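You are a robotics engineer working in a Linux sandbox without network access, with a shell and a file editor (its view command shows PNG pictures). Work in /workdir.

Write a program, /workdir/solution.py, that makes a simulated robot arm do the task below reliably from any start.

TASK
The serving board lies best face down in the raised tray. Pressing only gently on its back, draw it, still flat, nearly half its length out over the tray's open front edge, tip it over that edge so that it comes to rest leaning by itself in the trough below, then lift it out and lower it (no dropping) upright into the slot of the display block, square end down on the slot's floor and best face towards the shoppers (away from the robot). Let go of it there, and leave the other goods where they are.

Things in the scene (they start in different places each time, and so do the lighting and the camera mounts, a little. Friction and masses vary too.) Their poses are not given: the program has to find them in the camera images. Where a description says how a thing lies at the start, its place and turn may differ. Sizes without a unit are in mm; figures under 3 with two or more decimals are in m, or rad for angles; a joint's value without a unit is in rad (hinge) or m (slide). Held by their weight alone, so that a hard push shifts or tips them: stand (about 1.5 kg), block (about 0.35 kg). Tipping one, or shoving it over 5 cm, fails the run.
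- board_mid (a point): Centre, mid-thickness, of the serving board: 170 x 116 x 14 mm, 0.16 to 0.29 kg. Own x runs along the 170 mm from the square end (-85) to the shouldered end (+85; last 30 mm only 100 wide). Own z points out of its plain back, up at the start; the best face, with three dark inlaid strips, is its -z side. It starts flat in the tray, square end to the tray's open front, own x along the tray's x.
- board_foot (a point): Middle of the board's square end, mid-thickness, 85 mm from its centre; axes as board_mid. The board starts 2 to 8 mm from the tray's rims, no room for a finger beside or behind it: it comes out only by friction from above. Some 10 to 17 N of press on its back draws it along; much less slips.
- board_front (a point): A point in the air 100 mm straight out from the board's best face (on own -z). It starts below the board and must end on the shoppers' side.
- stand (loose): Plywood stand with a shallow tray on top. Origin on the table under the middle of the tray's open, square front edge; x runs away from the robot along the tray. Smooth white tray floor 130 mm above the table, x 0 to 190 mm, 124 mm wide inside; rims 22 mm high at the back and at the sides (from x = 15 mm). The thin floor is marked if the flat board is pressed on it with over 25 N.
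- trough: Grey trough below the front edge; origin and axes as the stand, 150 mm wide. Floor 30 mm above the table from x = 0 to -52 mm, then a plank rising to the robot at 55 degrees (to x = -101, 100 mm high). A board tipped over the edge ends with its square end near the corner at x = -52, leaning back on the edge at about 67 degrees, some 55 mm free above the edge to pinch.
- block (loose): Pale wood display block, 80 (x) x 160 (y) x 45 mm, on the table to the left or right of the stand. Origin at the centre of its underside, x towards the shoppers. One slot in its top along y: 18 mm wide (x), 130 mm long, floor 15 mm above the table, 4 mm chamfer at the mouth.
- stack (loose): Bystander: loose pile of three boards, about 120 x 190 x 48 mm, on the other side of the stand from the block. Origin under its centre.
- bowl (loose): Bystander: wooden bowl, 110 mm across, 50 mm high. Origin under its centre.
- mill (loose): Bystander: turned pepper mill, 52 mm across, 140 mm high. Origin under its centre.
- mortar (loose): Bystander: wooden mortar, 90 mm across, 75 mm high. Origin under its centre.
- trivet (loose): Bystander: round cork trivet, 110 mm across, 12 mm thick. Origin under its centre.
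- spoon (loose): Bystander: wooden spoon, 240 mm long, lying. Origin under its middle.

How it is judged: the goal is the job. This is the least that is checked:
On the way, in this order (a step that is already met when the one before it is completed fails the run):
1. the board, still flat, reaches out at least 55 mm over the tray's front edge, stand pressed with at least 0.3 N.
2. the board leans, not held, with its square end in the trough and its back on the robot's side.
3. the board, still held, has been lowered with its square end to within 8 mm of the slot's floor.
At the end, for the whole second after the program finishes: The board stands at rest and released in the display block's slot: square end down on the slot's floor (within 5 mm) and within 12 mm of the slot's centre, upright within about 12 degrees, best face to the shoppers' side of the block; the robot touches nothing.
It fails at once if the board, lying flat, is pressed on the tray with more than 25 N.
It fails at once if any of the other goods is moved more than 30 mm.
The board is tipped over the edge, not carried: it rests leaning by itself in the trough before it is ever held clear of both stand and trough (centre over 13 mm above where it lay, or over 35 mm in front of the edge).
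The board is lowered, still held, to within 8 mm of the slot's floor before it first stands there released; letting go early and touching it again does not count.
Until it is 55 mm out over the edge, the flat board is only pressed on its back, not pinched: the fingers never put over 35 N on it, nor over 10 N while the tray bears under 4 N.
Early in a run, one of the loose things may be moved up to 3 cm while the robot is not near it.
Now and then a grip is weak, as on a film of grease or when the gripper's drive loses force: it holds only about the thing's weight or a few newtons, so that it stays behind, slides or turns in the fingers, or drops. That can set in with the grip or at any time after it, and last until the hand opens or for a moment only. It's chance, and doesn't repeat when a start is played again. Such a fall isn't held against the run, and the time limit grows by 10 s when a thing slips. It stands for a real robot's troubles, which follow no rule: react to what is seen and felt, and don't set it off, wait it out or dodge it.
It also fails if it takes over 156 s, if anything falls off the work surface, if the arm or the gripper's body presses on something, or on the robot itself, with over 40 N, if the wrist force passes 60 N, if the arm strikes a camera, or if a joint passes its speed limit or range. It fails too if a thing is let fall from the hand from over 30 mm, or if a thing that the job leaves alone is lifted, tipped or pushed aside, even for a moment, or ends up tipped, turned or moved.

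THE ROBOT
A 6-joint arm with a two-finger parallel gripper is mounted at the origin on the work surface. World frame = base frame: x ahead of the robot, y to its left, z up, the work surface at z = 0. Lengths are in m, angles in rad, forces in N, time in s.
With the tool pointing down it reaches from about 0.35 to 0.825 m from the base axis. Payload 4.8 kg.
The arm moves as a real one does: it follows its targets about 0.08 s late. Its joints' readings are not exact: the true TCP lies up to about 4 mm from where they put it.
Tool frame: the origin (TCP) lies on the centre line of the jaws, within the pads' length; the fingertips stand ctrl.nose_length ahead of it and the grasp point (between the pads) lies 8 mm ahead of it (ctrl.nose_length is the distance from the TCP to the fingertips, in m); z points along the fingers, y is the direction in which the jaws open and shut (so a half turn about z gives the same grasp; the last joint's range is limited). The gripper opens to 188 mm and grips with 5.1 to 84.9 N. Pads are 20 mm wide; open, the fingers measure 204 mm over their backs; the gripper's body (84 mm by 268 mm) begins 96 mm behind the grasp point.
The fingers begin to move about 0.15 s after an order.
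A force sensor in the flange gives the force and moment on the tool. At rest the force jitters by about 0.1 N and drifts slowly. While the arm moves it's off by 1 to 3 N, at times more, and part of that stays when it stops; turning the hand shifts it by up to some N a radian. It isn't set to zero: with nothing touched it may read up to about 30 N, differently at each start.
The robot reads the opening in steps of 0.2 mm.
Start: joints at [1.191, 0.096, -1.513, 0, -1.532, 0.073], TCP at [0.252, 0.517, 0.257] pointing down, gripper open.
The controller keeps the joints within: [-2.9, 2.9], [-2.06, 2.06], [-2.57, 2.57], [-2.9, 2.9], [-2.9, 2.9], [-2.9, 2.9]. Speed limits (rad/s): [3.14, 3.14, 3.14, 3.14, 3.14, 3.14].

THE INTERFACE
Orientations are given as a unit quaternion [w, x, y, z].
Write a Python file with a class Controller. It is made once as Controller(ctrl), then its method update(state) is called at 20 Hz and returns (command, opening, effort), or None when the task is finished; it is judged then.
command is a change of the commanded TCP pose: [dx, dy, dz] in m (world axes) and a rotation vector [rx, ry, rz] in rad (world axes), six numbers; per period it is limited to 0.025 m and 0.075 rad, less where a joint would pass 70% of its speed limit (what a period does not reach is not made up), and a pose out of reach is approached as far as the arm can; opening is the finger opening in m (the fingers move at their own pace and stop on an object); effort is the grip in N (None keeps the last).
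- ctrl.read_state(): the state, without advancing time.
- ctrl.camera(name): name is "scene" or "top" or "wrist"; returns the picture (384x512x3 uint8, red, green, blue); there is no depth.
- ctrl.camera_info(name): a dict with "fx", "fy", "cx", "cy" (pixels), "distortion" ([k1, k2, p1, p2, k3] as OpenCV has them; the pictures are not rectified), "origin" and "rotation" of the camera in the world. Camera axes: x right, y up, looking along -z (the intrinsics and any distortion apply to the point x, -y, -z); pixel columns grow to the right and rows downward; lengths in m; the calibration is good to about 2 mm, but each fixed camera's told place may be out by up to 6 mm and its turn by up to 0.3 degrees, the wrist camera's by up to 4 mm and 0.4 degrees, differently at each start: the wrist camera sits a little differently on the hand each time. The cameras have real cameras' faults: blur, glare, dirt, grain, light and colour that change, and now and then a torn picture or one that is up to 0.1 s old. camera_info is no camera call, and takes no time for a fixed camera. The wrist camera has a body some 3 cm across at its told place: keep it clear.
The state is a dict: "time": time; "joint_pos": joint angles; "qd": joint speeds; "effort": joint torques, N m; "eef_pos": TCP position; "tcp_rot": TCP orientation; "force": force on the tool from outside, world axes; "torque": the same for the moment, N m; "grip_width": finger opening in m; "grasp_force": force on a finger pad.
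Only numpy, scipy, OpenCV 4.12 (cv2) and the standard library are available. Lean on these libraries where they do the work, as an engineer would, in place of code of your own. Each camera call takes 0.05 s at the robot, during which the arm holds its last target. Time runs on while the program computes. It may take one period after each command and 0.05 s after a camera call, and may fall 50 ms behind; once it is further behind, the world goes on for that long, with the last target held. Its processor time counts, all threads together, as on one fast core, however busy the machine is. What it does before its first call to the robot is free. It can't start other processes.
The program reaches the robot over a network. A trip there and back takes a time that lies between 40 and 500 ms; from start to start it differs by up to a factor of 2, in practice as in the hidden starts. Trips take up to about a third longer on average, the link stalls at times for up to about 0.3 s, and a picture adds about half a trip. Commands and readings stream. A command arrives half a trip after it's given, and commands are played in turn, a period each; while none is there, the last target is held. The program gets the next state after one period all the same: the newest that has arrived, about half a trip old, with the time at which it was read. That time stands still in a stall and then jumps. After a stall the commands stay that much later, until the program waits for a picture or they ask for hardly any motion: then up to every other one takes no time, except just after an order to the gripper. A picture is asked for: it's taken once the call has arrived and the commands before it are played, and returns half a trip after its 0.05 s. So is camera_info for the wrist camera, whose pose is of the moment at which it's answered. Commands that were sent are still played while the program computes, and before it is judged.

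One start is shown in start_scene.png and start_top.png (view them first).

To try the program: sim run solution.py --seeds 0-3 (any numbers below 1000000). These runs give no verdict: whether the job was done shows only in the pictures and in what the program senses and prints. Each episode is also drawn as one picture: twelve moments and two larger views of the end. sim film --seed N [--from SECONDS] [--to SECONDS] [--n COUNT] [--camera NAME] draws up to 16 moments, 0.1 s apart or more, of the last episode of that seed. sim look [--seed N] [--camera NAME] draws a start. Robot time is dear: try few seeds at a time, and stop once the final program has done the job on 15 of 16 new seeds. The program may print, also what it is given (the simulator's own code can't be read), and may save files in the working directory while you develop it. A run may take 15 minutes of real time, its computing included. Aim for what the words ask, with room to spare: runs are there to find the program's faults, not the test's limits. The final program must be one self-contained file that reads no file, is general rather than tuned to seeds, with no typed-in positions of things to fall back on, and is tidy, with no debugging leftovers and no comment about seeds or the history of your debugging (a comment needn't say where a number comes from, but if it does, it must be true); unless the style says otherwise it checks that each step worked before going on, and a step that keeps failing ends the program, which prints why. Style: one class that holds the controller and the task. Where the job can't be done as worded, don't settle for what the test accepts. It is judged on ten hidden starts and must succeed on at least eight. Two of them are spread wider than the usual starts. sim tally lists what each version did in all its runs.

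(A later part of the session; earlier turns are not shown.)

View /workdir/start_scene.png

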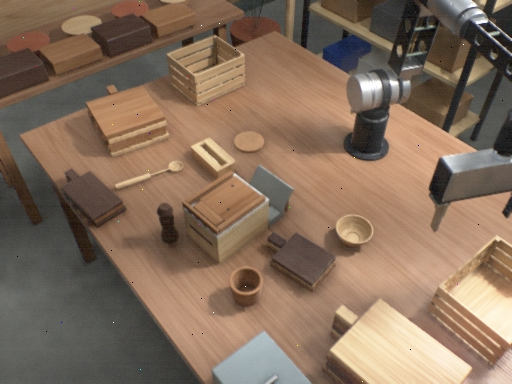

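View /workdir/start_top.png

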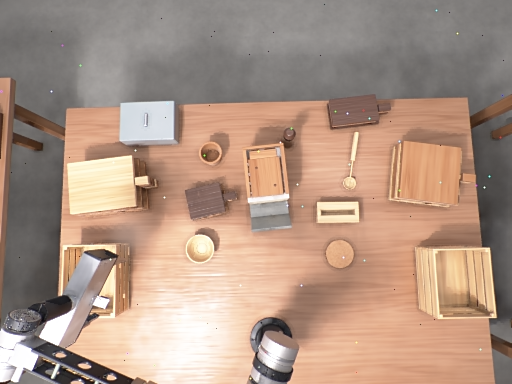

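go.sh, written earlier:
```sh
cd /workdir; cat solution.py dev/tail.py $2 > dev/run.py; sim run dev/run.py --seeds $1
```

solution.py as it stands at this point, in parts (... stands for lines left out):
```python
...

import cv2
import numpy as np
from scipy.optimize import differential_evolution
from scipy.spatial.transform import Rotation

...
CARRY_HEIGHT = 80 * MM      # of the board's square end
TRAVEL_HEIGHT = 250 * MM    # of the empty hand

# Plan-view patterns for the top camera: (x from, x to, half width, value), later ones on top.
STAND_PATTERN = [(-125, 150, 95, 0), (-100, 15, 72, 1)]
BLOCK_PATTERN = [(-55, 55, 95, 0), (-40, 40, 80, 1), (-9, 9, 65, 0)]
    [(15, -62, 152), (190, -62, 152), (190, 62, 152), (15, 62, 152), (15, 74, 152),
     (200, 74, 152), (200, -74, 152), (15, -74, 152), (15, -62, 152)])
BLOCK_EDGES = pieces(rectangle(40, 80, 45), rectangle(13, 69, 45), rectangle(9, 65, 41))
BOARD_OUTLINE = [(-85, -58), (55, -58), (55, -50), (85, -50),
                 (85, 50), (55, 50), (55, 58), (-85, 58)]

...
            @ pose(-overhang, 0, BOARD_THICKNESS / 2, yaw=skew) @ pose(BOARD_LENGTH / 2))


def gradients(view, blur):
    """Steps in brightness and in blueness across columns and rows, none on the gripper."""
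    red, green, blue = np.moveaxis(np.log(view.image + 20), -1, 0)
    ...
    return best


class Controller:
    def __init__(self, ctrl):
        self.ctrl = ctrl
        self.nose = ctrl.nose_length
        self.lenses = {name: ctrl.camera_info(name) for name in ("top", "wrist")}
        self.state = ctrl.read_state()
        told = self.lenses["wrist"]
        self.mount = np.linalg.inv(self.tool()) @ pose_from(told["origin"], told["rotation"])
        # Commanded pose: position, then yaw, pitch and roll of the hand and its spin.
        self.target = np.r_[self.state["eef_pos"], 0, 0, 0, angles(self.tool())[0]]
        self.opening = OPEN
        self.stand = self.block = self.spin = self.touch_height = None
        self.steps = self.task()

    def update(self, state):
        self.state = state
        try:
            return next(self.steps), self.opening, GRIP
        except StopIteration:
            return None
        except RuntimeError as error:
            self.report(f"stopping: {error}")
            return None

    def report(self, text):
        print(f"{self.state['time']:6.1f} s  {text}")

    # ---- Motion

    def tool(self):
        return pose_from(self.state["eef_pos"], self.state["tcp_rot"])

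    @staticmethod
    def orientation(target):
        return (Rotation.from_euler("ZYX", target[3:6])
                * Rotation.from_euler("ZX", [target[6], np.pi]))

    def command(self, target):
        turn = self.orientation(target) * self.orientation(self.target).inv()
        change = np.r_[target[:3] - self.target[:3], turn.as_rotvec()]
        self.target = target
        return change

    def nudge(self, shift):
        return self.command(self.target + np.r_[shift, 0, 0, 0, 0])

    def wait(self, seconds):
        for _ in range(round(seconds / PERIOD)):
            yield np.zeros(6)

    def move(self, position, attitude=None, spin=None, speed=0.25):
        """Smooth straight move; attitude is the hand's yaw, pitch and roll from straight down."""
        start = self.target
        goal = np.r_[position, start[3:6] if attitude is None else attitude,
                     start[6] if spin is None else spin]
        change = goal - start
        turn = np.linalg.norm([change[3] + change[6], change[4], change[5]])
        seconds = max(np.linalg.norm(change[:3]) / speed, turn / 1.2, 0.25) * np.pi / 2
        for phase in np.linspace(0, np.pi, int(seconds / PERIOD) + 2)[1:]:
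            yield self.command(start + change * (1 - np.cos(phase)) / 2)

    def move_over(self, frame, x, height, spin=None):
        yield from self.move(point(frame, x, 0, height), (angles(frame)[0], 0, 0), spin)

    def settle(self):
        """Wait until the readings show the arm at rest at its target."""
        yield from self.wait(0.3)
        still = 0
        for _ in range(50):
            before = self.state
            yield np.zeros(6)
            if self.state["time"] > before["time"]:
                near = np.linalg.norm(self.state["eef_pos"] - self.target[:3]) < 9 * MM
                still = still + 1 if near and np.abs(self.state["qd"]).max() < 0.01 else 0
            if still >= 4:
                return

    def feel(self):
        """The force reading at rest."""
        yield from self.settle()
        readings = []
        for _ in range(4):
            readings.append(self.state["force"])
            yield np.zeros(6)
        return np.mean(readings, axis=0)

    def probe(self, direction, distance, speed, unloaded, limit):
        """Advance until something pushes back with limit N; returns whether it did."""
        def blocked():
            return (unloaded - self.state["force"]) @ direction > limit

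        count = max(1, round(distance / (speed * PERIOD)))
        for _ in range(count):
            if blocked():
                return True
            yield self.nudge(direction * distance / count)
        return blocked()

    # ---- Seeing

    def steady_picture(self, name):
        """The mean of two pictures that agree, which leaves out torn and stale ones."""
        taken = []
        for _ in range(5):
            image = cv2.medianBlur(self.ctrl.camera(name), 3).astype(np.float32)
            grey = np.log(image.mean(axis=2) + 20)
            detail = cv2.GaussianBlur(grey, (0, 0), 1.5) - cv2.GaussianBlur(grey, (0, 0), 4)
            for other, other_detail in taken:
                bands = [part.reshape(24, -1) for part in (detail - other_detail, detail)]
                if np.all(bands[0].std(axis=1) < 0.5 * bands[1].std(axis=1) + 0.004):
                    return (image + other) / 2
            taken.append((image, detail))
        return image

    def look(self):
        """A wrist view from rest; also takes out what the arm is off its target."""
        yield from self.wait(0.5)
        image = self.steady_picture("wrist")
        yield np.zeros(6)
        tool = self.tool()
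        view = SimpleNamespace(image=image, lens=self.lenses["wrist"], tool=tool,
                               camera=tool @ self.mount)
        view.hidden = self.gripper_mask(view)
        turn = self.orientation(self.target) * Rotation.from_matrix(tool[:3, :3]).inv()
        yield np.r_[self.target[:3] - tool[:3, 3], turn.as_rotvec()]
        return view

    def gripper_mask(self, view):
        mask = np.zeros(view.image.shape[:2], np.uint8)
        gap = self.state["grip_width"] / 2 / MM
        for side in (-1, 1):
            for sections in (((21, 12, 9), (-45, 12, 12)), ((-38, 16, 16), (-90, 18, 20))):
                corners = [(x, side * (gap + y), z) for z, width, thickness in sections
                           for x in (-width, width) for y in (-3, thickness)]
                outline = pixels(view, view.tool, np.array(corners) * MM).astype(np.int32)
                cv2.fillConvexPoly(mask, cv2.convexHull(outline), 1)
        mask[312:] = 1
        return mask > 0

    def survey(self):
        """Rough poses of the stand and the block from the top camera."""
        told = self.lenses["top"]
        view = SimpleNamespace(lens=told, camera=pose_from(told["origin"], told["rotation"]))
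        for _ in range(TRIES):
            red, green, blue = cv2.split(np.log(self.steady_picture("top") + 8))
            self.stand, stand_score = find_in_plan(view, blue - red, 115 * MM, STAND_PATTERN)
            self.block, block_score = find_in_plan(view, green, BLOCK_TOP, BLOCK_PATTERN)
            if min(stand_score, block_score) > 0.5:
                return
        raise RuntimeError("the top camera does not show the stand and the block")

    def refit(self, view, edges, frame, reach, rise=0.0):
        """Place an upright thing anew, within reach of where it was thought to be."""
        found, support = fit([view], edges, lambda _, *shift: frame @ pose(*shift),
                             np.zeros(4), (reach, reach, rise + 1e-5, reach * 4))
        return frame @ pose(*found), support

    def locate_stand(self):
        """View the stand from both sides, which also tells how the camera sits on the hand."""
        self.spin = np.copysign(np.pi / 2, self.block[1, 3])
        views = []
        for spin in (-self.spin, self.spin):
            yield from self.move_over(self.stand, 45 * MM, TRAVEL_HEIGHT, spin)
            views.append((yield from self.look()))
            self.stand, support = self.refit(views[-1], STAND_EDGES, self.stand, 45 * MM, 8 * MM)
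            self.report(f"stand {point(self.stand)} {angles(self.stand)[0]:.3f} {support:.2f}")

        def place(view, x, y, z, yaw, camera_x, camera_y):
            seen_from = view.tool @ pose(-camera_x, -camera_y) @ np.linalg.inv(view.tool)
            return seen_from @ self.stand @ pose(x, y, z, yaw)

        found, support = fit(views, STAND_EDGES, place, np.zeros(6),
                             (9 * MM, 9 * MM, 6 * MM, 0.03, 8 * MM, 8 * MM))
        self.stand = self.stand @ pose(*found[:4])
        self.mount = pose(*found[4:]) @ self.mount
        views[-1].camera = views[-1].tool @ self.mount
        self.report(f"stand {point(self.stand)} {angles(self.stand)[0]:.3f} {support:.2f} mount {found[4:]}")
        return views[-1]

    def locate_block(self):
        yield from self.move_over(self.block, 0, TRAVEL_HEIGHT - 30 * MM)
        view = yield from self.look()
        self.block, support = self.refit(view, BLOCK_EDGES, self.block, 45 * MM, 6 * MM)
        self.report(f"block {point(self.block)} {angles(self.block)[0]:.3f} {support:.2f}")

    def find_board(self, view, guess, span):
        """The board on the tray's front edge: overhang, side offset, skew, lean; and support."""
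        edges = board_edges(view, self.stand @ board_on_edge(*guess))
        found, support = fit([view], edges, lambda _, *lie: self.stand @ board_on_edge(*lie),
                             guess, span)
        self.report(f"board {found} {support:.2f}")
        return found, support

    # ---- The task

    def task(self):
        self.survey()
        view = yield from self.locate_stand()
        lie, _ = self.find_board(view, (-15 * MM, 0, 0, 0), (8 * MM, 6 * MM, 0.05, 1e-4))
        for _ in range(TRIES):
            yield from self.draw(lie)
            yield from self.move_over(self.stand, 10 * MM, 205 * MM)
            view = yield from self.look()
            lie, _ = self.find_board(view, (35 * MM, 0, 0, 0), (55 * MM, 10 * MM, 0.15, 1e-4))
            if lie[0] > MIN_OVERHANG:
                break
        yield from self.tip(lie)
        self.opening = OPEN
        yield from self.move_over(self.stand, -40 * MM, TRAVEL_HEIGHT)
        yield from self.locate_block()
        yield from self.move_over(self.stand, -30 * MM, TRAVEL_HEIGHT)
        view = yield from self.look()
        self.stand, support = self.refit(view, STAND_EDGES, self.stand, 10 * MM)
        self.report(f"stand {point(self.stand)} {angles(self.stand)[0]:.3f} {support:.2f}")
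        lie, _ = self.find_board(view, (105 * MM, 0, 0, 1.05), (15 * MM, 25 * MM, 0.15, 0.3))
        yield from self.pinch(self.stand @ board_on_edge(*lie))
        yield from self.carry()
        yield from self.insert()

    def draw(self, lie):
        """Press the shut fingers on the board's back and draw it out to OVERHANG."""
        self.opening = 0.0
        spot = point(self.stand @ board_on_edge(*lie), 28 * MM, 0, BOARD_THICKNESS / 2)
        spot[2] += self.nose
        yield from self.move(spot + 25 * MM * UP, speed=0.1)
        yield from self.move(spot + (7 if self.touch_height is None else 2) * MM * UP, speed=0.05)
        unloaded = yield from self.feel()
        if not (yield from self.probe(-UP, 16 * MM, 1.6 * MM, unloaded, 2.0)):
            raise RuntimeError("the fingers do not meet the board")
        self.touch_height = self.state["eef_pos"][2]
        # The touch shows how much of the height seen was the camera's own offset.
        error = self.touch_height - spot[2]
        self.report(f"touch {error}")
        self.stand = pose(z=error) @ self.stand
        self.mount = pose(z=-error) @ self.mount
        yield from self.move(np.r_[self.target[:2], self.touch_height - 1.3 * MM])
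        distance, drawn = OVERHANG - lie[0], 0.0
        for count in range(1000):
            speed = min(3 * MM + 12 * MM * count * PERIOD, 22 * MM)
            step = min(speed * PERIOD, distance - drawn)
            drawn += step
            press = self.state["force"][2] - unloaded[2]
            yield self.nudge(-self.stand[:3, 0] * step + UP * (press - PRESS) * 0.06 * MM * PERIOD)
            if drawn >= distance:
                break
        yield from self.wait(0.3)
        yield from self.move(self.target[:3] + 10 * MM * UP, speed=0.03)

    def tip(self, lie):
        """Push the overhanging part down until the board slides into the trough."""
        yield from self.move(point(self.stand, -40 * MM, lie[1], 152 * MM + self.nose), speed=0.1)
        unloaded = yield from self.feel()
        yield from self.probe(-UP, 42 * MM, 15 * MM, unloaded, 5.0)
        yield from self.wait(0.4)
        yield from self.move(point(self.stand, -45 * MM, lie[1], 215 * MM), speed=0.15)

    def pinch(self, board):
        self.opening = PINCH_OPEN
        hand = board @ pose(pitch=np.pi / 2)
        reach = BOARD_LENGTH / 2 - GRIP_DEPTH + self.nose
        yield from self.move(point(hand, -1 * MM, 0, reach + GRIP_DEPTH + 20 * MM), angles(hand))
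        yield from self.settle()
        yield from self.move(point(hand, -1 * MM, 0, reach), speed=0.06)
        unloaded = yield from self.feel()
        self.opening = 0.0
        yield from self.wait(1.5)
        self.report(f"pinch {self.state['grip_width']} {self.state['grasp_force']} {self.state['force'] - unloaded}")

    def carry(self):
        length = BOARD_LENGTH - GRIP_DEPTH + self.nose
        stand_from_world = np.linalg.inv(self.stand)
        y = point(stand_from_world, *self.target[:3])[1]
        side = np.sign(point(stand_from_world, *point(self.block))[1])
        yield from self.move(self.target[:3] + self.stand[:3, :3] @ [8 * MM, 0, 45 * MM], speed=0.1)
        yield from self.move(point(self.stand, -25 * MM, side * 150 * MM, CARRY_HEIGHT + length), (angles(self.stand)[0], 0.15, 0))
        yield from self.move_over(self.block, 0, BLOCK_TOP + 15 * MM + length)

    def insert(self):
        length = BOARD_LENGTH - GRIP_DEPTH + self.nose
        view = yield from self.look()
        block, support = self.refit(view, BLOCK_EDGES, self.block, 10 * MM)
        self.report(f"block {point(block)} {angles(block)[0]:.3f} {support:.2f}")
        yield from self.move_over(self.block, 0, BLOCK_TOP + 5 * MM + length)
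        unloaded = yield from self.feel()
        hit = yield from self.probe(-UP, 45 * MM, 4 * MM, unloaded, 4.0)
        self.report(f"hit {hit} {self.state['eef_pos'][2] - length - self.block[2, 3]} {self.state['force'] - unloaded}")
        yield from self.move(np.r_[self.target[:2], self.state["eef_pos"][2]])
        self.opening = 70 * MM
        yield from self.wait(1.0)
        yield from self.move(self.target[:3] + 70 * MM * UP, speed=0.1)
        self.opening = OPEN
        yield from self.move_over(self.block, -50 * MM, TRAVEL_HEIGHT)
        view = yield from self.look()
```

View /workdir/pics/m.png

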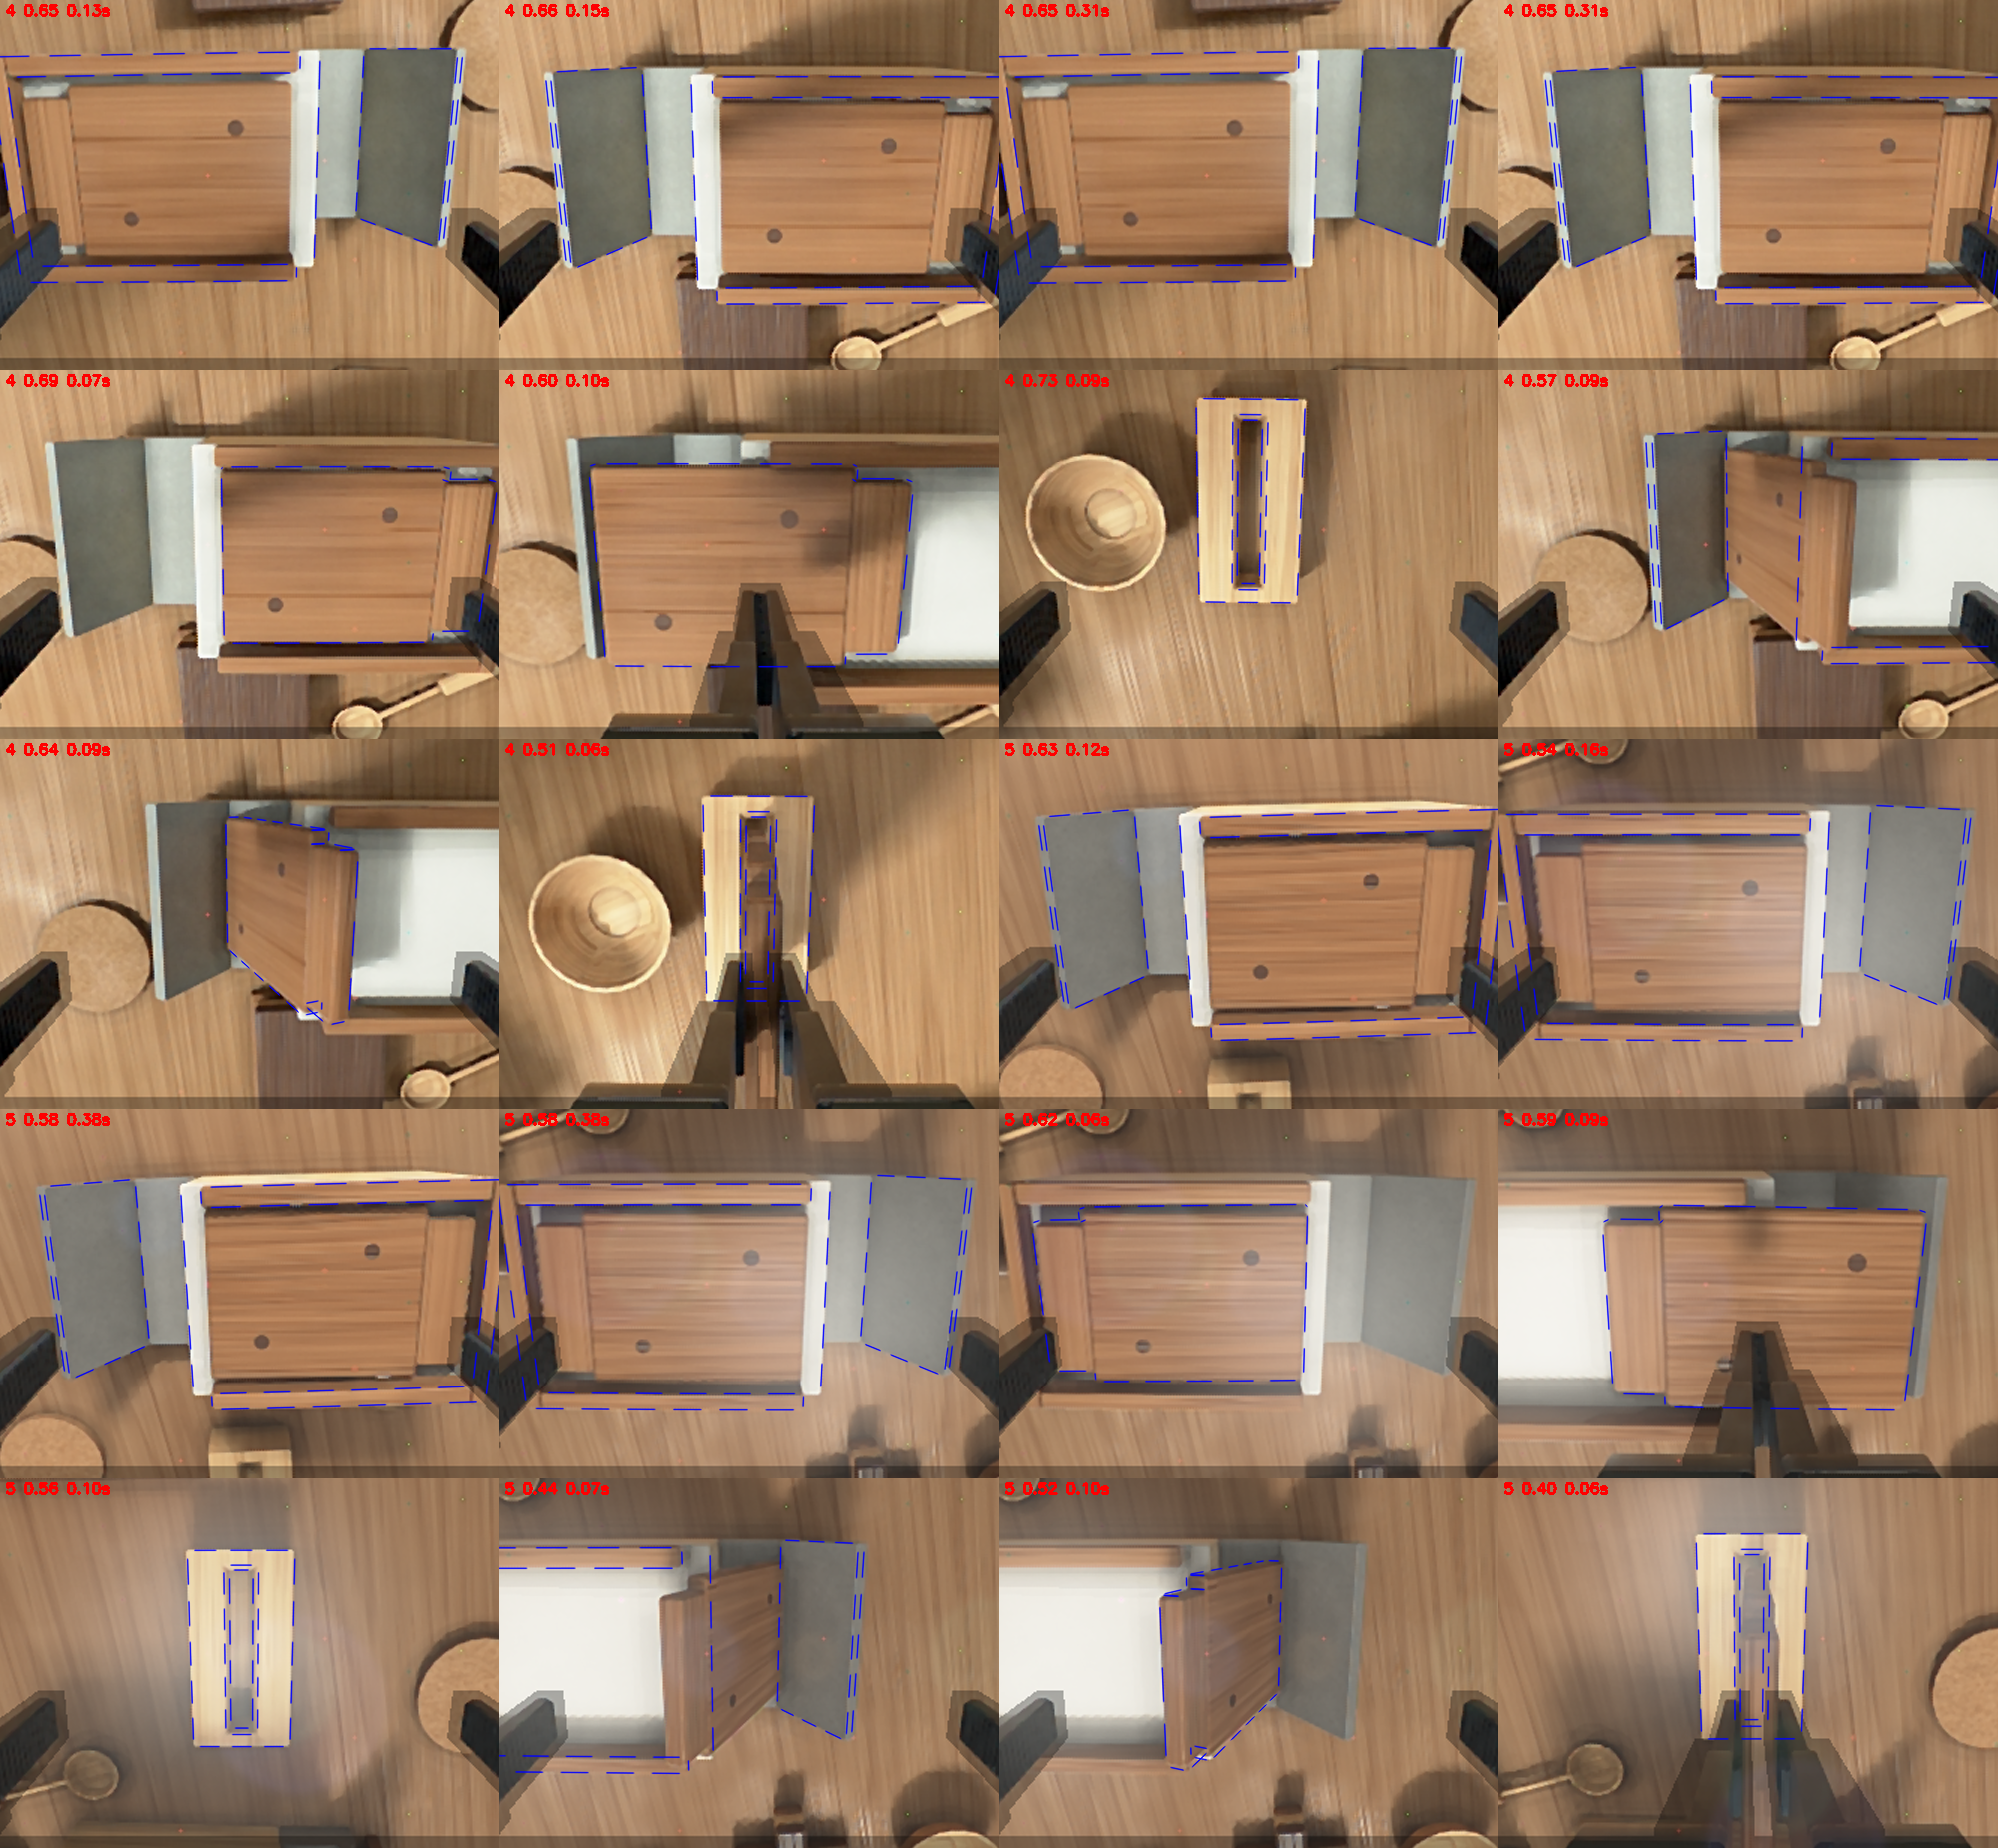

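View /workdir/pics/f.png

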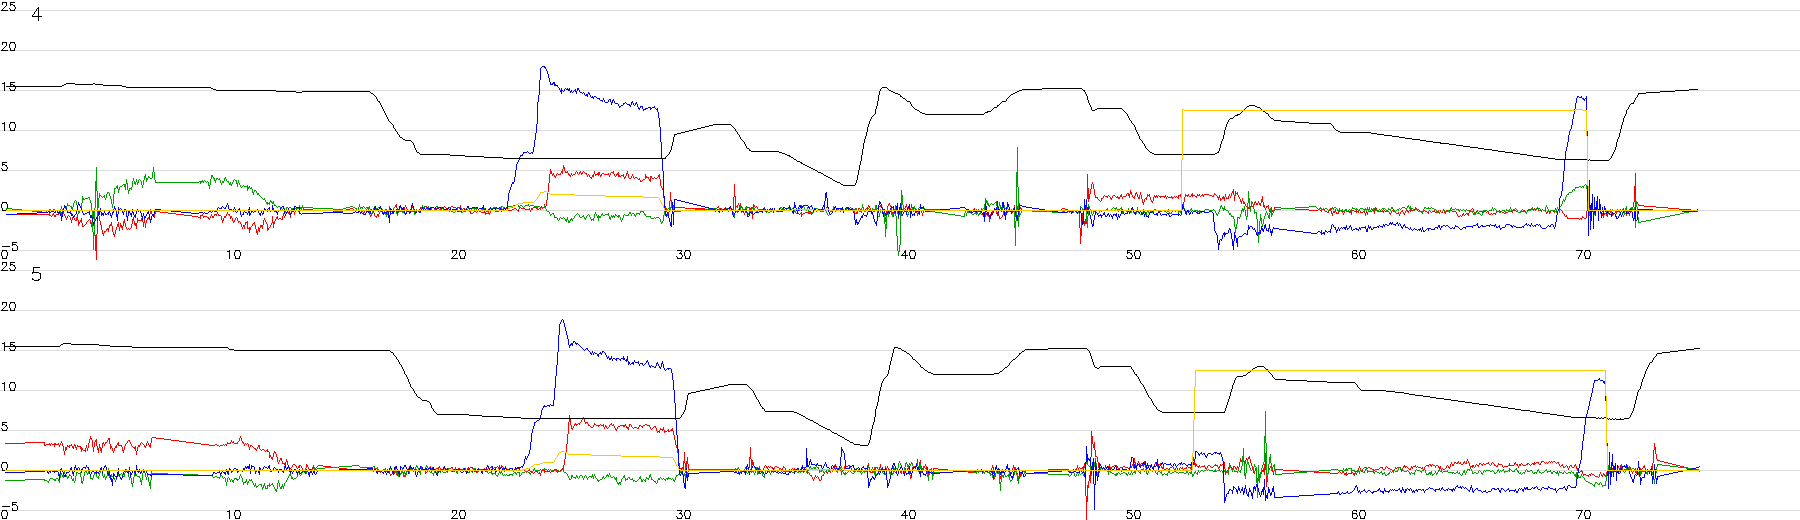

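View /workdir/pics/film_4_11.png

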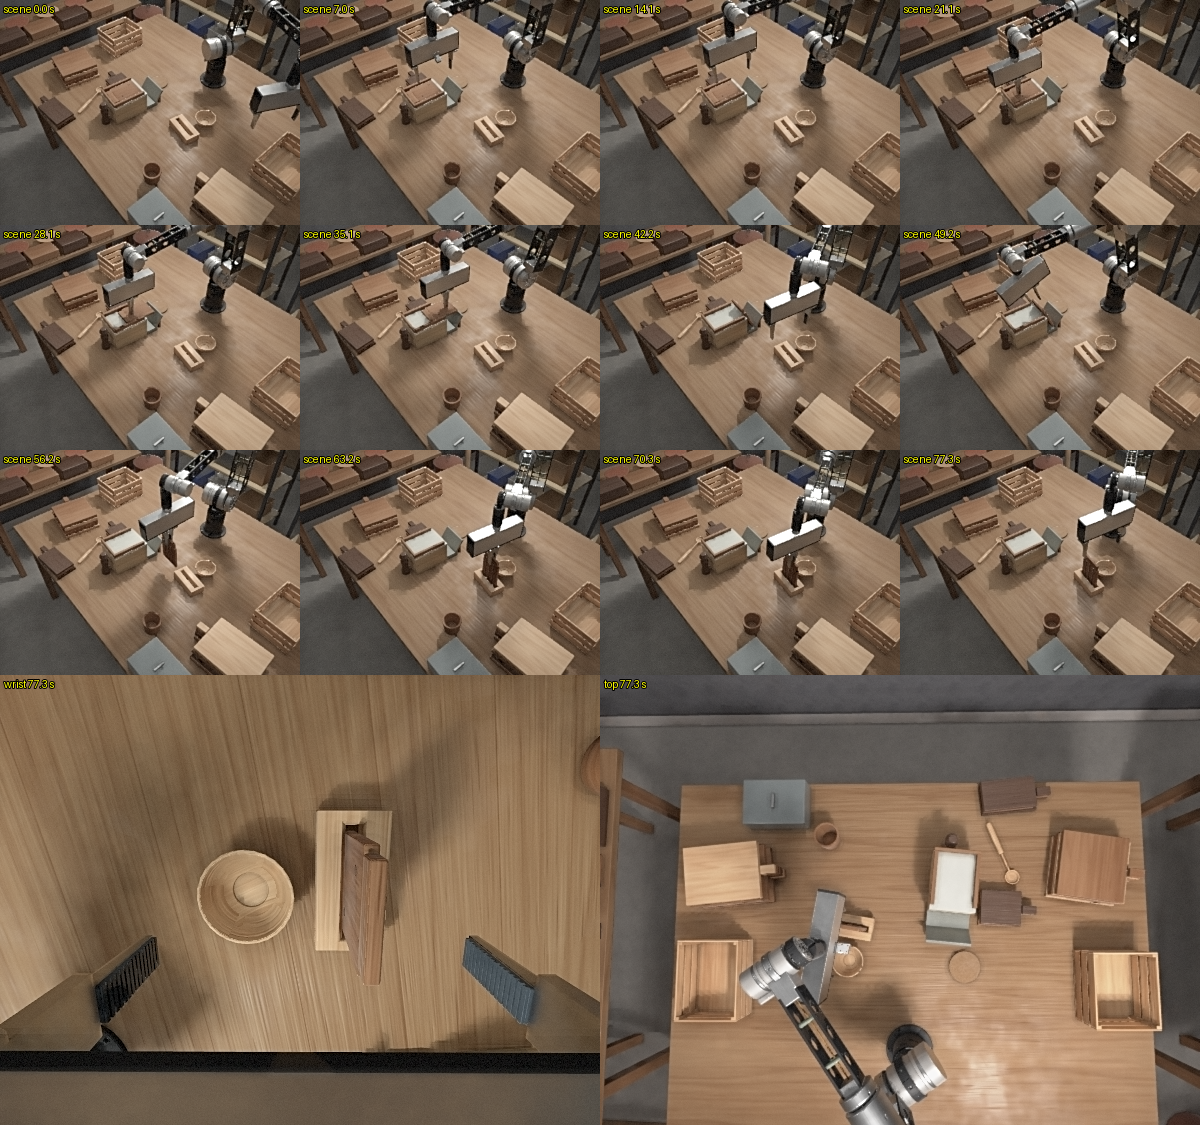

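```bash
cd /workdir; python3 - <<'E'
s=open('solution.py').read()
def sub(a,b,new):
    global s
    i=s.index(a);j=s.index(b,i) if b else len(s);s=s[:i]+new+s[j:]
s=s.replace("from scipy.optimize","from scipy.interpolate import PchipInterpolator\nfrom scipy.optimize")
sub('PRESS =','# Plan-view','''FLAT, LEANING = np.radians([90, 22])    # the board's tilt from upright

PRESS = 12.5                # N on the board's back while drawing it
OVERHANG = 77 * MM          # aim of the draw; the board would topple at about 83 mm
MIN_OVERHANG = 68 * MM
GRIP = 30.0                 # N
GRIP_DEPTH = 42 * MM        # how far the fingertips reach down the board
OPEN, PINCH_OPEN = 188 * MM, 42 * MM
LIFT = 50 * MM
CARRY_HEIGHT = 82 * MM      # of the board's square end
TRAVEL_HEIGHT = 250 * MM    # of the empty hand
MIN_SUPPORT = 0.3           # least edge support of a fit that is believed

''')
sub('BOARD_OUTLINE =','def gradients','''
# The board's frame: origin in the middle of its square end, z along its length, x out of its
# best face.  Standing in the slot it has the block's axes.  The outline is (y, z).
BOARD_OUTLINE = [(58, 0), (58, 140), (50, 140), (50, 170),
                 (-50, 170), (-50, 140), (-58, 140), (-58, 0)]


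def board_edges(view, board):
    """The board's silhouette and the corners of those narrow sides that face the camera."""
    eye = (np.linalg.inv(board) @ view.camera)[:3, 3] / MM
    lines = []
    for a, b in zip(BOARD_OUTLINE, BOARD_OUTLINE[1:] + BOARD_OUTLINE[:1]):
        side_seen = np.dot(eye[1:] - a, (b[1] - a[1], a[0] - b[0])) > 0
        for x in (-7, 7):
            if side_seen != (eye[0] / x > 1):
                lines.append([(x, *a), (x, *b)])
        if side_seen:
            lines += [[(-7, *a), (7, *a)], [(-7, *b), (7, *b)]]
    return pieces(*lines)


def board_on_edge(overhang, y, skew, tilt):
    """The board in the stand's frame, resting on the tray's front edge."""
    return (pose(0, y, TRAY_FLOOR, pitch=tilt, roll=skew)
            @ pose(-BOARD_THICKNESS / 2, 0, -overhang))


''')
sub('class Controller',None,'''class Controller:
    def __init__(self, ctrl):
        self.ctrl = ctrl
        self.nose = ctrl.nose_length
        self.hang = BOARD_LENGTH - GRIP_DEPTH + self.nose    # from the TCP to the square end
        self.lenses = {name: ctrl.camera_info(name) for name in ("top", "scene", "wrist")}
        self.state = ctrl.read_state()
        told = self.lenses["wrist"]
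        self.mount = np.linalg.inv(self.tool()) @ pose_from(told["origin"], told["rotation"])
        # The commanded pose: position, yaw, pitch and roll of the hand, and the tool's spin in
        # it.  The hand's z points up the fingers; at a spin of +-90 degrees the jaws shut along x.
        self.target = np.r_[self.state["eef_pos"], 0, 0, 0, angles(self.tool())[0]]
        self.opening = OPEN
        self.stand = self.block = None
        self.touched = False
        self.steps = self.task()

    def update(self, state):
        self.state = state
        try:
            return next(self.steps), self.opening, GRIP
        except StopIteration:
            return None
        except RuntimeError as error:
            self.report(f"stopping: {error}")
            return None

    def report(self, text):
        print(f"{self.state['time']:6.1f} s  {text}")

    # ---- The task

    def task(self):
        self.survey()
        view = yield from self.locate_stand()
        board = yield from self.bring_to_trough(view)
        for _ in range(TRIES):
            stood = ((yield from self.pinch(board)) and (yield from self.lift())
                     and (yield from self.carry()) and (yield from self.lower_into_slot()))
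            yield from self.release()
            board, in_slot = yield from self.find_loose_board()
            if stood and in_slot:
                self.report("the board stands in the slot")
                return
        raise RuntimeError("the board could not be stood in the slot")

    def bring_to_trough(self, view):
        """Draw and tip the board until it is seen leaning in the trough; returns its pose."""
        for _ in range(TRIES + 2):
            lie, support = self.board_on_stand(view)
            overhang, y, _, tilt = lie
            if support < MIN_SUPPORT:
                self.report("the board is not seen on the stand")
                yield from self.rise()
            elif tilt < LEANING + 0.15:
                self.report(f"the board leans at {90 - np.degrees(tilt):.0f} degrees")
                return self.stand @ board_on_edge(*lie)
            elif overhang < MIN_OVERHANG:
                self.report(f"drawing the board from {overhang / MM:.0f} mm overhang")
                yield from self.draw(lie)
            else:
                self.report(f"tipping the board at {overhang / MM:.0f} mm overhang")
                yield from self.tip(y)
                yield from self.locate_block()
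            view = yield from self.view_stand()
        raise RuntimeError("the board could not be brought to lean in the trough")

    def draw(self, lie):
        """Press the shut fingers on the board's back and draw it out to OVERHANG."""
        self.opening = 0.0
        spot = point(self.stand @ board_on_edge(*lie), -BOARD_THICKNESS / 2, 0, 113 * MM)
        spot += self.nose * UP
        yield from self.move(spot + 25 * MM * UP, speed=0.1)
        yield from self.move(spot + (3 if self.touched else 8) * MM * UP, speed=0.05)
        unloaded = yield from self.feel()
        if not (yield from self.probe(18 * MM, 1.5 * MM, unloaded, 3.0)):
            raise RuntimeError("the fingers do not meet the board")
        start = self.state["eef_pos"]
        # The touch tells how much of the height seen was the camera's own offset.
        self.touched = True
        self.stand = pose(z=start[2] - spot[2]) @ self.stand
        self.mount = pose(z=spot[2] - start[2]) @ self.mount

        # Friction in the joints hides part of the press until the arm slides, so the press
        # starts from a small set depth and is regulated only from then on.
        yield from self.move(np.r_[self.target[:2], start[2] - 0.9 * MM])
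        outward, left, speed = -self.stand[:3, 0], OVERHANG - lie[0], 2 * MM
        while left > 0:
            speed = min(speed + 10 * MM * PERIOD, 20 * MM)
            step = min(speed * PERIOD, left)
            left -= step
            excess = self.state["force"][2] - unloaded[2] - PRESS
            sliding = (self.state["eef_pos"] - start) @ outward > 1 * MM
            ease = 0.08 * MM * PERIOD * excess if sliding or excess > 0 else 0.0
            yield self.nudge(outward * step + UP * ease)
        yield from self.wait(0.3)
        yield from self.move(self.target[:3] + 10 * MM * UP, speed=0.03)

    def tip(self, y):
        """Push the overhanging part down until the board slides into the trough."""
        self.opening = 0.0
        above = point(self.stand, -40 * MM, y, TRAY_FLOOR + 22 * MM + self.nose)
        yield from self.move(above, via=above + 30 * MM * UP, speed=0.1)
        unloaded = yield from self.feel()
        yield from self.probe(42 * MM, 15 * MM, unloaded, 4.0)
        yield from self.rise()

    def pinch(self, board):
        """Grip the free end across its thickness; returns whether the grip is firm."""
        self.opening = PINCH_OPEN
        hand = board @ pose(z=self.hang)
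        yield from self.move(point(hand, z=GRIP_DEPTH + 25 * MM), angles(hand))
        unloaded = yield from self.feel()
        if (yield from self.probe(30 * MM, 20 * MM, unloaded, 6.0, -hand[:3, 2])):
            self.report("the fingers struck something on the way to the board")
            return False
        yield from self.move(point(hand), speed=0.06)
        yield from self.wait(0.2)
        self.opening = 0.0
        for _ in range(50):
            yield from self.wait(PERIOD)
            if self.gripping():
                return True
        self.report("no firm grip on the board")
        return False

    def holding(self):
        return abs(self.state["grip_width"] - BOARD_THICKNESS) < 3 * MM

    def gripping(self):
        return self.holding() and self.state["grasp_force"] > 0.7 * GRIP

    def lift(self):
        """Lift the board clear; if it slips, set it down again.  Returns whether it is up."""
        yield from self.move(self.target[:3] + LIFT * UP, speed=0.08)
        side, slide, turn = yield from self.board_in_hand()
        if self.gripping() and slide < 10 * MM and abs(turn) < 0.07:
            return True
        self.report("the board slipped while being lifted")
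        if self.holding():
            unloaded = yield from self.feel()
            yield from self.probe(LIFT, 6 * MM, unloaded, 3.0)
        return False

    def carry(self):
        """Bring the board upright over the slot, round the stand's corner if need be."""
        goal = point(self.block, z=CARRY_HEIGHT + self.hang)
        start_y, goal_y = (point(np.linalg.inv(self.stand), *at)[1]
                           for at in (self.target[:3], goal))
        corner = point(self.stand, -35 * MM, np.copysign(150 * MM, goal_y),
                       CARRY_HEIGHT + self.hang)
        yield from self.move(goal, angles(self.block), speed=0.3,
                             via=corner if abs(start_y) < 100 * MM else None)
        return True

    def lower_into_slot(self):
        """Lower the board until it bears on the slot's floor; returns whether it does."""
        for _ in range(TRIES):
            shift = yield from self.board_in_hand()
            if not self.holding():
                break
            hand = self.block @ pose(z=BLOCK_TOP) @ np.linalg.inv(self.hold(*shift))
            clear = max((8 * MM if shift[1] < 8 * MM else 12 * MM), 0)
            yield from self.move(point(hand) + clear * UP, angles(hand), speed=0.08)
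            unloaded = yield from self.feel()
            depth = BLOCK_TOP - SLOT_FLOOR
            hit = yield from self.probe(clear + depth + 8 * MM, 4.5 * MM, unloaded, 3.5)
            gap = self.state["eef_pos"][2] - (hand[2, 3] - depth)
            self.report(f"hit {hit} gap {gap / MM:.1f}")
            yield from self.move(np.r_[self.target[:2], self.state["eef_pos"][2]])
            if not self.holding():
                break
            if hit and abs(gap) < 5 * MM:
                return True
            # Stopped off the expected height: it either slid in the fingers or met the rim.
            shift = yield from self.board_in_hand()
            foot = point(self.hand(self.tool()) @ self.hold(*shift))
            if foot[2] - self.block[2, 3] < SLOT_FLOOR + depth / 2:
                return True
            self.report("the board met the block beside the slot")
            yield from self.move(self.target[:3] + 25 * MM * UP, speed=0.08)
        else:
            raise RuntimeError("the board does not go into the slot")
        self.report("the board fell from the fingers")
        return False

    def release(self):
        """Open the fingers and draw them off along their length."""
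        self.opening = PINCH_OPEN
        yield from self.wait(0.7)
        yield from self.move(point(pose(*self.target[:6]), z=GRIP_DEPTH + 15 * MM), speed=0.1)
        yield from self.rise()

    # ---- Motion

    def tool(self):
        return pose_from(self.state["eef_pos"], self.state["tcp_rot"])

    def hand(self, tool):
        return tool @ np.linalg.inv(pose(yaw=self.target[6], roll=np.pi))

    def hold(self, side, slide, turn):
        """The board in the hand's frame, given how it has shifted from the planned grip."""
        return pose(0, side, -slide, roll=turn) @ pose(z=-self.hang)

    @staticmethod
    def orientation(target):
        return (Rotation.from_euler("ZYX", target[3:6])
                * Rotation.from_euler("ZX", [target[6], np.pi]))

    def command(self, target):
        turn = self.orientation(target) * self.orientation(self.target).inv()
        change = np.r_[target[:3] - self.target[:3], turn.as_rotvec()]
        self.target = target
        return change

    def nudge(self, shift):
        return self.command(self.target + np.r_[shift, 0, 0, 0, 0])

    def wait(self, seconds):
        for _ in range(round(seconds / PERIOD)):
            yield np.zeros(6)

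    def move(self, position, attitude=None, spin=None, speed=0.25, via=None):
        """Move smoothly; with a via point, the hand has finished turning when it passes that."""
        turned = np.r_[self.target[3:6] if attitude is None else attitude,
                       self.target[6] if spin is None else spin]
        stops = [position] if via is None else [via, position]
        knots = np.array([self.target] + [np.r_[stop, turned] for stop in stops])
        legs = np.diff(knots, axis=0)
        turns = np.linalg.norm(np.c_[legs[:, 3] + legs[:, 6], legs[:, 4:6]], axis=1)
        seconds = np.maximum(np.linalg.norm(legs[:, :3], axis=1) / speed, turns / 1.2).clip(0.25)
        path = PchipInterpolator(np.r_[0, np.cumsum(seconds)] / seconds.sum(), knots)
        for phase in np.linspace(0, np.pi, int(seconds.sum() * np.pi / 2 / PERIOD) + 2)[1:]:
            yield self.command(path((1 - np.cos(phase)) / 2))

    def move_over(self, frame, x, height, spin=None):
        yield from self.move(point(frame, x, 0, height), (angles(frame)[0], 0, 0), spin)

    def rise(self):
        yield from self.move(np.r_[self.target[:2], max(self.target[2], TRAVEL_HEIGHT)])
        self.opening = OPEN

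    def feel(self):
        """The force reading, once the readings show the arm at rest at its target."""
        yield from self.wait(0.3)
        readings = []
        for _ in range(60):
            before = self.state["time"]
            yield np.zeros(6)
            near = np.linalg.norm(self.state["eef_pos"] - self.target[:3]) < 9 * MM
            if not near or np.abs(self.state["qd"]).max() > 0.01:
                readings = []
            elif self.state["time"] > before:
                readings.append(self.state["force"])
                if len(readings) == 7:
                    return np.median(readings[2:], axis=0)
        return self.state["force"]

    def probe(self, distance, speed, unloaded, limit, direction=-UP):
        """Advance until something keeps pushing back with limit N; returns whether it did."""
        count, over = round(distance / (speed * PERIOD)), 0
        for _ in range(count):
            yield self.nudge(direction * distance / count)
            over = over + 1 if (unloaded - self.state["force"]) @ direction > limit else 0
            if over >= 2:
                if (unloaded - (yield from self.feel())) @ direction > limit:
                    return True
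                over = 0
        return (unloaded - (yield from self.feel())) @ direction > limit

    # ---- Seeing

    def steady_picture(self, name):
        """The mean of two pictures that agree, which leaves out torn and stale ones."""
        taken = []
        for _ in range(5):
            image = cv2.medianBlur(self.ctrl.camera(name), 3).astype(np.float32)
            grey = np.log(image.mean(axis=2) + 20)
            detail = cv2.GaussianBlur(grey, (0, 0), 1.5) - cv2.GaussianBlur(grey, (0, 0), 4)
            for other, other_detail in taken:
                bands = [part.reshape(24, -1) for part in (detail - other_detail, detail)]
                if np.all(bands[0].std(axis=1) < 0.5 * bands[1].std(axis=1) + 0.004):
                    return (image + other) / 2
            taken.append((image, detail))
        return image

    def fixed_view(self, name):
        told, image = self.lenses[name], self.steady_picture(name)
        return SimpleNamespace(image=image, lens=told, hidden=np.zeros(image.shape[:2], bool),
                               camera=pose_from(told["origin"], told["rotation"]))

    def look(self):
        """A wrist view from rest; also takes out what the arm is off its target."""
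        yield from self.wait(0.5)
        image = self.steady_picture("wrist")
        yield np.zeros(6)
        tool = self.tool()
        view = SimpleNamespace(image=image, lens=self.lenses["wrist"], tool=tool,
                               camera=tool @ self.mount)
        view.hidden = self.gripper_mask(view)
        turn = self.orientation(self.target) * Rotation.from_matrix(tool[:3, :3]).inv()
        yield np.r_[self.target[:3] - tool[:3, 3], turn.as_rotvec()] * (not self.holding())
        return view

    def gripper_mask(self, view):
        """The pixels of the wrist picture that the fingers and the gripper's body cover."""
        mask = np.zeros(view.image.shape[:2], np.uint8)
        gap = self.state["grip_width"] / 2 / MM
        for side in (-1, 1):
            for sections in (((21, 12, 9), (-45, 12, 12)), ((-38, 16, 16), (-90, 18, 20))):
                corners = [(x, side * (gap + y), z) for z, width, thickness in sections
                           for x in (-width, width) for y in (-3, thickness)]
                outline = pixels(view, view.tool, np.array(corners) * MM).astype(np.int32)
                cv2.fillConvexPoly(mask, cv2.convexHull(outline), 1)
        mask[312:] = 1
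        return mask > 0

    def survey(self):
        """Rough poses of the stand and the block from the top camera."""
        for _ in range(TRIES):
            view = self.fixed_view("top")
            red, green, blue = cv2.split(np.log(view.image + 8))
            self.stand, stand_score = find_in_plan(view, blue - red, 115 * MM, STAND_PATTERN)
            self.block, block_score = find_in_plan(view, green, BLOCK_TOP, BLOCK_PATTERN)
            if min(stand_score, block_score) > 0.5:
                return
        raise RuntimeError("the top camera does not show the stand and the block")

    def locate(self, name, edges, frame, x, height, spin=None, rise=1e-5):
        """Look down on an upright thing and place it anew; returns its pose and the view."""
        for attempt in range(TRIES):
            yield from self.move_over(frame, x - 15 * MM * attempt, height, spin)
            view = yield from self.look()
            found, support = fit([view], edges, lambda _, *shift: frame @ pose(*shift),
                                 np.zeros(4), (45 * MM, 45 * MM, rise, 0.18))
            self.report(f"{name} {point(frame @ pose(*found))} {found} {support:.2f}")
            if support > MIN_SUPPORT:
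                return frame @ pose(*found), view
        raise RuntimeError(f"the wrist camera does not find the {name}")

    def locate_stand(self):
        """View the stand from both sides, which also tells how the camera sits on the hand."""
        spin, views = np.copysign(np.pi / 2, self.block[1, 3]), []
        for side in (-1, 1):
            self.stand, view = yield from self.locate(
                "stand", STAND_EDGES, self.stand, 45 * MM, TRAVEL_HEIGHT, side * spin, 8 * MM)
            views.append(view)

        def place(view, x, y, z, yaw, camera_x, camera_y):
            apparent = view.tool @ pose(-camera_x, -camera_y) @ np.linalg.inv(view.tool)
            return apparent @ self.stand @ pose(x, y, z, yaw)

        found, support = fit(views, STAND_EDGES, place, np.zeros(6),
                             (10 * MM, 10 * MM, 6 * MM, 0.03, 8 * MM, 8 * MM))
        self.stand = self.stand @ pose(*found[:4])
        self.mount = pose(*found[4:]) @ self.mount
        self.report(f"mount {found[4:]} {support:.2f}")
        view.camera = view.tool @ self.mount
        return view

    def view_stand(self):
        self.stand, view = yield from self.locate(
            "stand", STAND_EDGES, self.stand, -20 * MM, TRAVEL_HEIGHT)
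        return view

    def locate_block(self):
        self.block, _ = yield from self.locate(
            "block", BLOCK_EDGES, self.block, 0, TRAVEL_HEIGHT - 20 * MM, rise=6 * MM)

    def fit_board(self, view, place, guess, span):
        return fit([view], board_edges(view, place(*guess)), lambda _, *found: place(*found),
                   guess, span)

    def board_on_stand(self, view):
        """How the board rests on the tray's edge (as for board_on_edge), and the support."""
        def place(*lie):
            return self.stand @ board_on_edge(*lie)

        ranges = [((32 * MM, 0, 0, FLAT), (55 * MM, 12 * MM, 0.15, 1e-4)),
                  ((100 * MM, 0, 0, 0.9), (10 * MM, 20 * MM, 0.15, 0.35)),
                  ((108 * MM, 0, 0, LEANING), (7 * MM, 30 * MM, 0.12, 0.17))]
        fits = [self.fit_board(view, place, *each) for each in ranges]
        self.report(f"on stand {fits}")
        return max(fits, key=lambda result: result[1])

    def board_in_hand(self):
        """How the board has shifted in the fingers (as for hold)."""
        view = yield from self.look()
        hand = self.hand(view.tool)
        shift, support = self.fit_board(view, lambda *shift: hand @ self.hold(*shift),
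                                        (0, 15 * MM, 0), (15 * MM, 25 * MM, 0.25))
        self.report(f"in hand {shift} {support:.2f} {self.state['grip_width']:.4f} {self.state['grasp_force']:.1f}")
        return shift

    def find_loose_board(self):
        """The pose of the board that was let go or lost, and whether it stands in the slot."""
        def in_block(x, y, z, pitch, roll):
            return self.block @ pose(x, y, z, pitch=pitch, roll=roll)

        if np.linalg.norm(self.target[:2] - self.block[:2, 3]) < 100 * MM:
            self.block, view = yield from self.locate(
                "block", BLOCK_EDGES, self.block, -60 * MM, TRAVEL_HEIGHT)
            found, support = self.fit_board(view, in_block, (0, 0, SLOT_FLOOR + 10 * MM, 0, 0),
                                            (3 * MM, 12 * MM, 16 * MM, 0.2, 0.2))
            self.report(f"in slot {found} {support:.2f}")
            if support > MIN_SUPPORT:
                return in_block(*found), found[2] < SLOT_FLOOR + 10 * MM and abs(found[4]) < 0.1
        view = yield from self.view_stand()
        lie, support = self.board_on_stand(view)
        if support > MIN_SUPPORT and lie[3] < LEANING + 0.15:
            return self.stand @ board_on_edge(*lie), False
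        raise RuntimeError("the board is neither in the trough nor in the slot")
''')
open('solution.py','w').write(s)
E
cat >> dev/tail.py <<'E'
_C1 = Controller
class Controller(_C1):
    def board_in_hand(s, *a, **k):
        r = yield from super().board_in_hand(*a, **k)
        if 'scene' not in s.views[-1]: s.views[-1]['scene'] = s.fixed_view('scene')
        s.views[-1]['spin'] = s.target[6]
        return r
E
cat > dev/inj1.py <<'E'
_C2 = Controller
class Controller(_C2):
    n = 0
    def pinch(s, board):
        s.n += 1
        if s.n == 1:   # deliberately shallow, off-centre, turned grip
            board = board @ np.linalg.inv(s.hold(.005, .022, .06)) @ pose(z=-s.hang)
        return (yield from super().pinch(board))
    def carry(s):
        r = yield from super().carry()
        return r
E
bash dev/go.sh 6 dev/inj1.py
```

```text
seed 6: stopped at 153.30 s: the program stopped with an error, or used up its computing time (153.3 s, 2.41 s of it while the program computed)
  peaks (forces smoothed over 0.04 s; joint_speed as a share of its limit): {'wrist_N': 17.16, 'joint_speed': 0.48}
  printed:
    Traceback (most recent call last):
      File "/workdir/dev/run.py", line 646, in update
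        pickle.dump(dict(log=s.log, views=s.views, fits=FITS, raw=s.ctrl.raw, lines=s.lines, lenses=s.lenses), open(f, 'wb'))
        ~~~~~~~~~~~^^^^^^^^^^^^^^^^^^^^^^^^^^^^^^^^^^^^^^^^^^^^^^^^^^^^^^^^^^^^^^^^^^^^^^^^^^^^^^^^^^^^^^^^^^^^^^^^^^^^^^^^^^
    OSError: [Errno 27] File too large
      11.4 s  stand [0.5427 0.1123 0.0026] [ 0.0033  0.0038  0.0026 -0.0004] 0.61
      19.9 s  stand [0.5465 0.1116 0.002 ] [ 0.0037 -0.0012 -0.0006  0.0019] 0.58
      19.9 s  mount [ 0.0006 -0.0019] 0.59
      19.9 s  on stand [(array([-0.0164, -0.0012, -0.005 ,  1.5709]), np.float64(0.6874940395355225)), (array([0.11  , 0.0166, 0.1366, 1.1401]), np.float64(0.39600053429603577)), (array([ 0.1108,  0.0231, -0.0753,  0.3488]), np.float64(0.463089257478714))]
      19.9 s  drawing the board from -16 mm overhang
      42.7 s  stand [0.544  0.1128 0.0018] [-0.0004  0.0008 -0.      0.0001] 0.48
      42.7 s  on stand [(array([ 0.0768, -0.0042,  0.001 ,  1.5709]), np.float64(0.6097906231880188)), (array([ 0.0973, -0.0011, -0.1209,  0.9304]), np.float64(0.43195855617523193)), (array([0.1024, 0.017 , 0.0098, 0.354 ]), np.float64(0.34480997920036316))]
      42.7 s  tipping the board at 77 mm overhang
      55.8 s  block [ 0.5976  0.3539 -0.0005] [ 0.0296  0.0025 -0.0005 -0.018 ] 0.69
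      61.5 s  stand [0.5439 0.1128 0.0018] [-0.0001 -0.     -0.     -0.0003] 0.48
      61.5 s  on stand [(array([-0.0129,  0.0005, -0.0173,  1.5709]), np.float64(0.40276551246643066)), (array([0.1024, 0.017 , 0.0472, 1.158 ]), np.float64(0.4249626100063324)), (array([ 0.1088, -0.0034, -0.0008,  0.3929]), np.float64(0.5763539671897888))]
      61.5 s  the board leans at 67 degrees
      73.2 s  in hand [0.008  0.0222 0.0221] 0.47 0.0138 30.0
      73.2 s  the board slipped while being lifted
      91.1 s  stand [0.5439 0.1127 0.0018] [-0.0001 -0.0001  0.      0.0021] 0.48
      91.1 s  on stand [(array([-0.0127,  0.0012, -0.0126,  1.5708]), np.float64(0.41009655594825745)), (array([0.1028, 0.0162, 0.0286, 1.1512]), np.float64(0.4255121052265167)), (array([ 0.1084, -0.0032,  0.0024,  0.3912]), np.float64(0.5683152675628662))]
     103.3 s  in hand [ 0.0053  0.04   -0.0669] 0.46 0.0139 30.0
     103.3 s  the board slipped while being lifted
     121.3 s  stand [0.5438 0.1129 0.0018] [-0.0001  0.0003 -0.     -0.0024] 0.48
     121.3 s  on stand [(array([-0.0131,  0.0011, -0.0176,  1.5708]), np.float64(0.39856934547424316)), (array([0.1025, 0.0157, 0.0265, 1.1584]), np.float64(0.41911065578460693)), (array([ 0.1083, -0.0037, -0.0032,  0.3909]), np.float64(0.568918764591217))]
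     133.1 s  in hand [ 0.0006  0.04   -0.0278] 0.46 0.0139 30.0
     133.1 s  the board slipped while being lifted
     151.2 s  stand [0.5439 0.1124 0.0018] [ 0.     -0.0005  0.      0.0028] 0.48
     151.2 s  on stand [(array([-0.0127,  0.0009, -0.0157,  1.5709]), np.float64(0.4104994535446167)), (array([0.1021, 0.0173, 0.0504, 1.1629]), np.float64(0.4174712300300598)), (array([ 0.1086, -0.0033,  0.0004,  0.3922]), np.float64(0.5752609372138977))]
seed 6 drawn, picture: /workdir/pics/film_6_6.png
1 run
```

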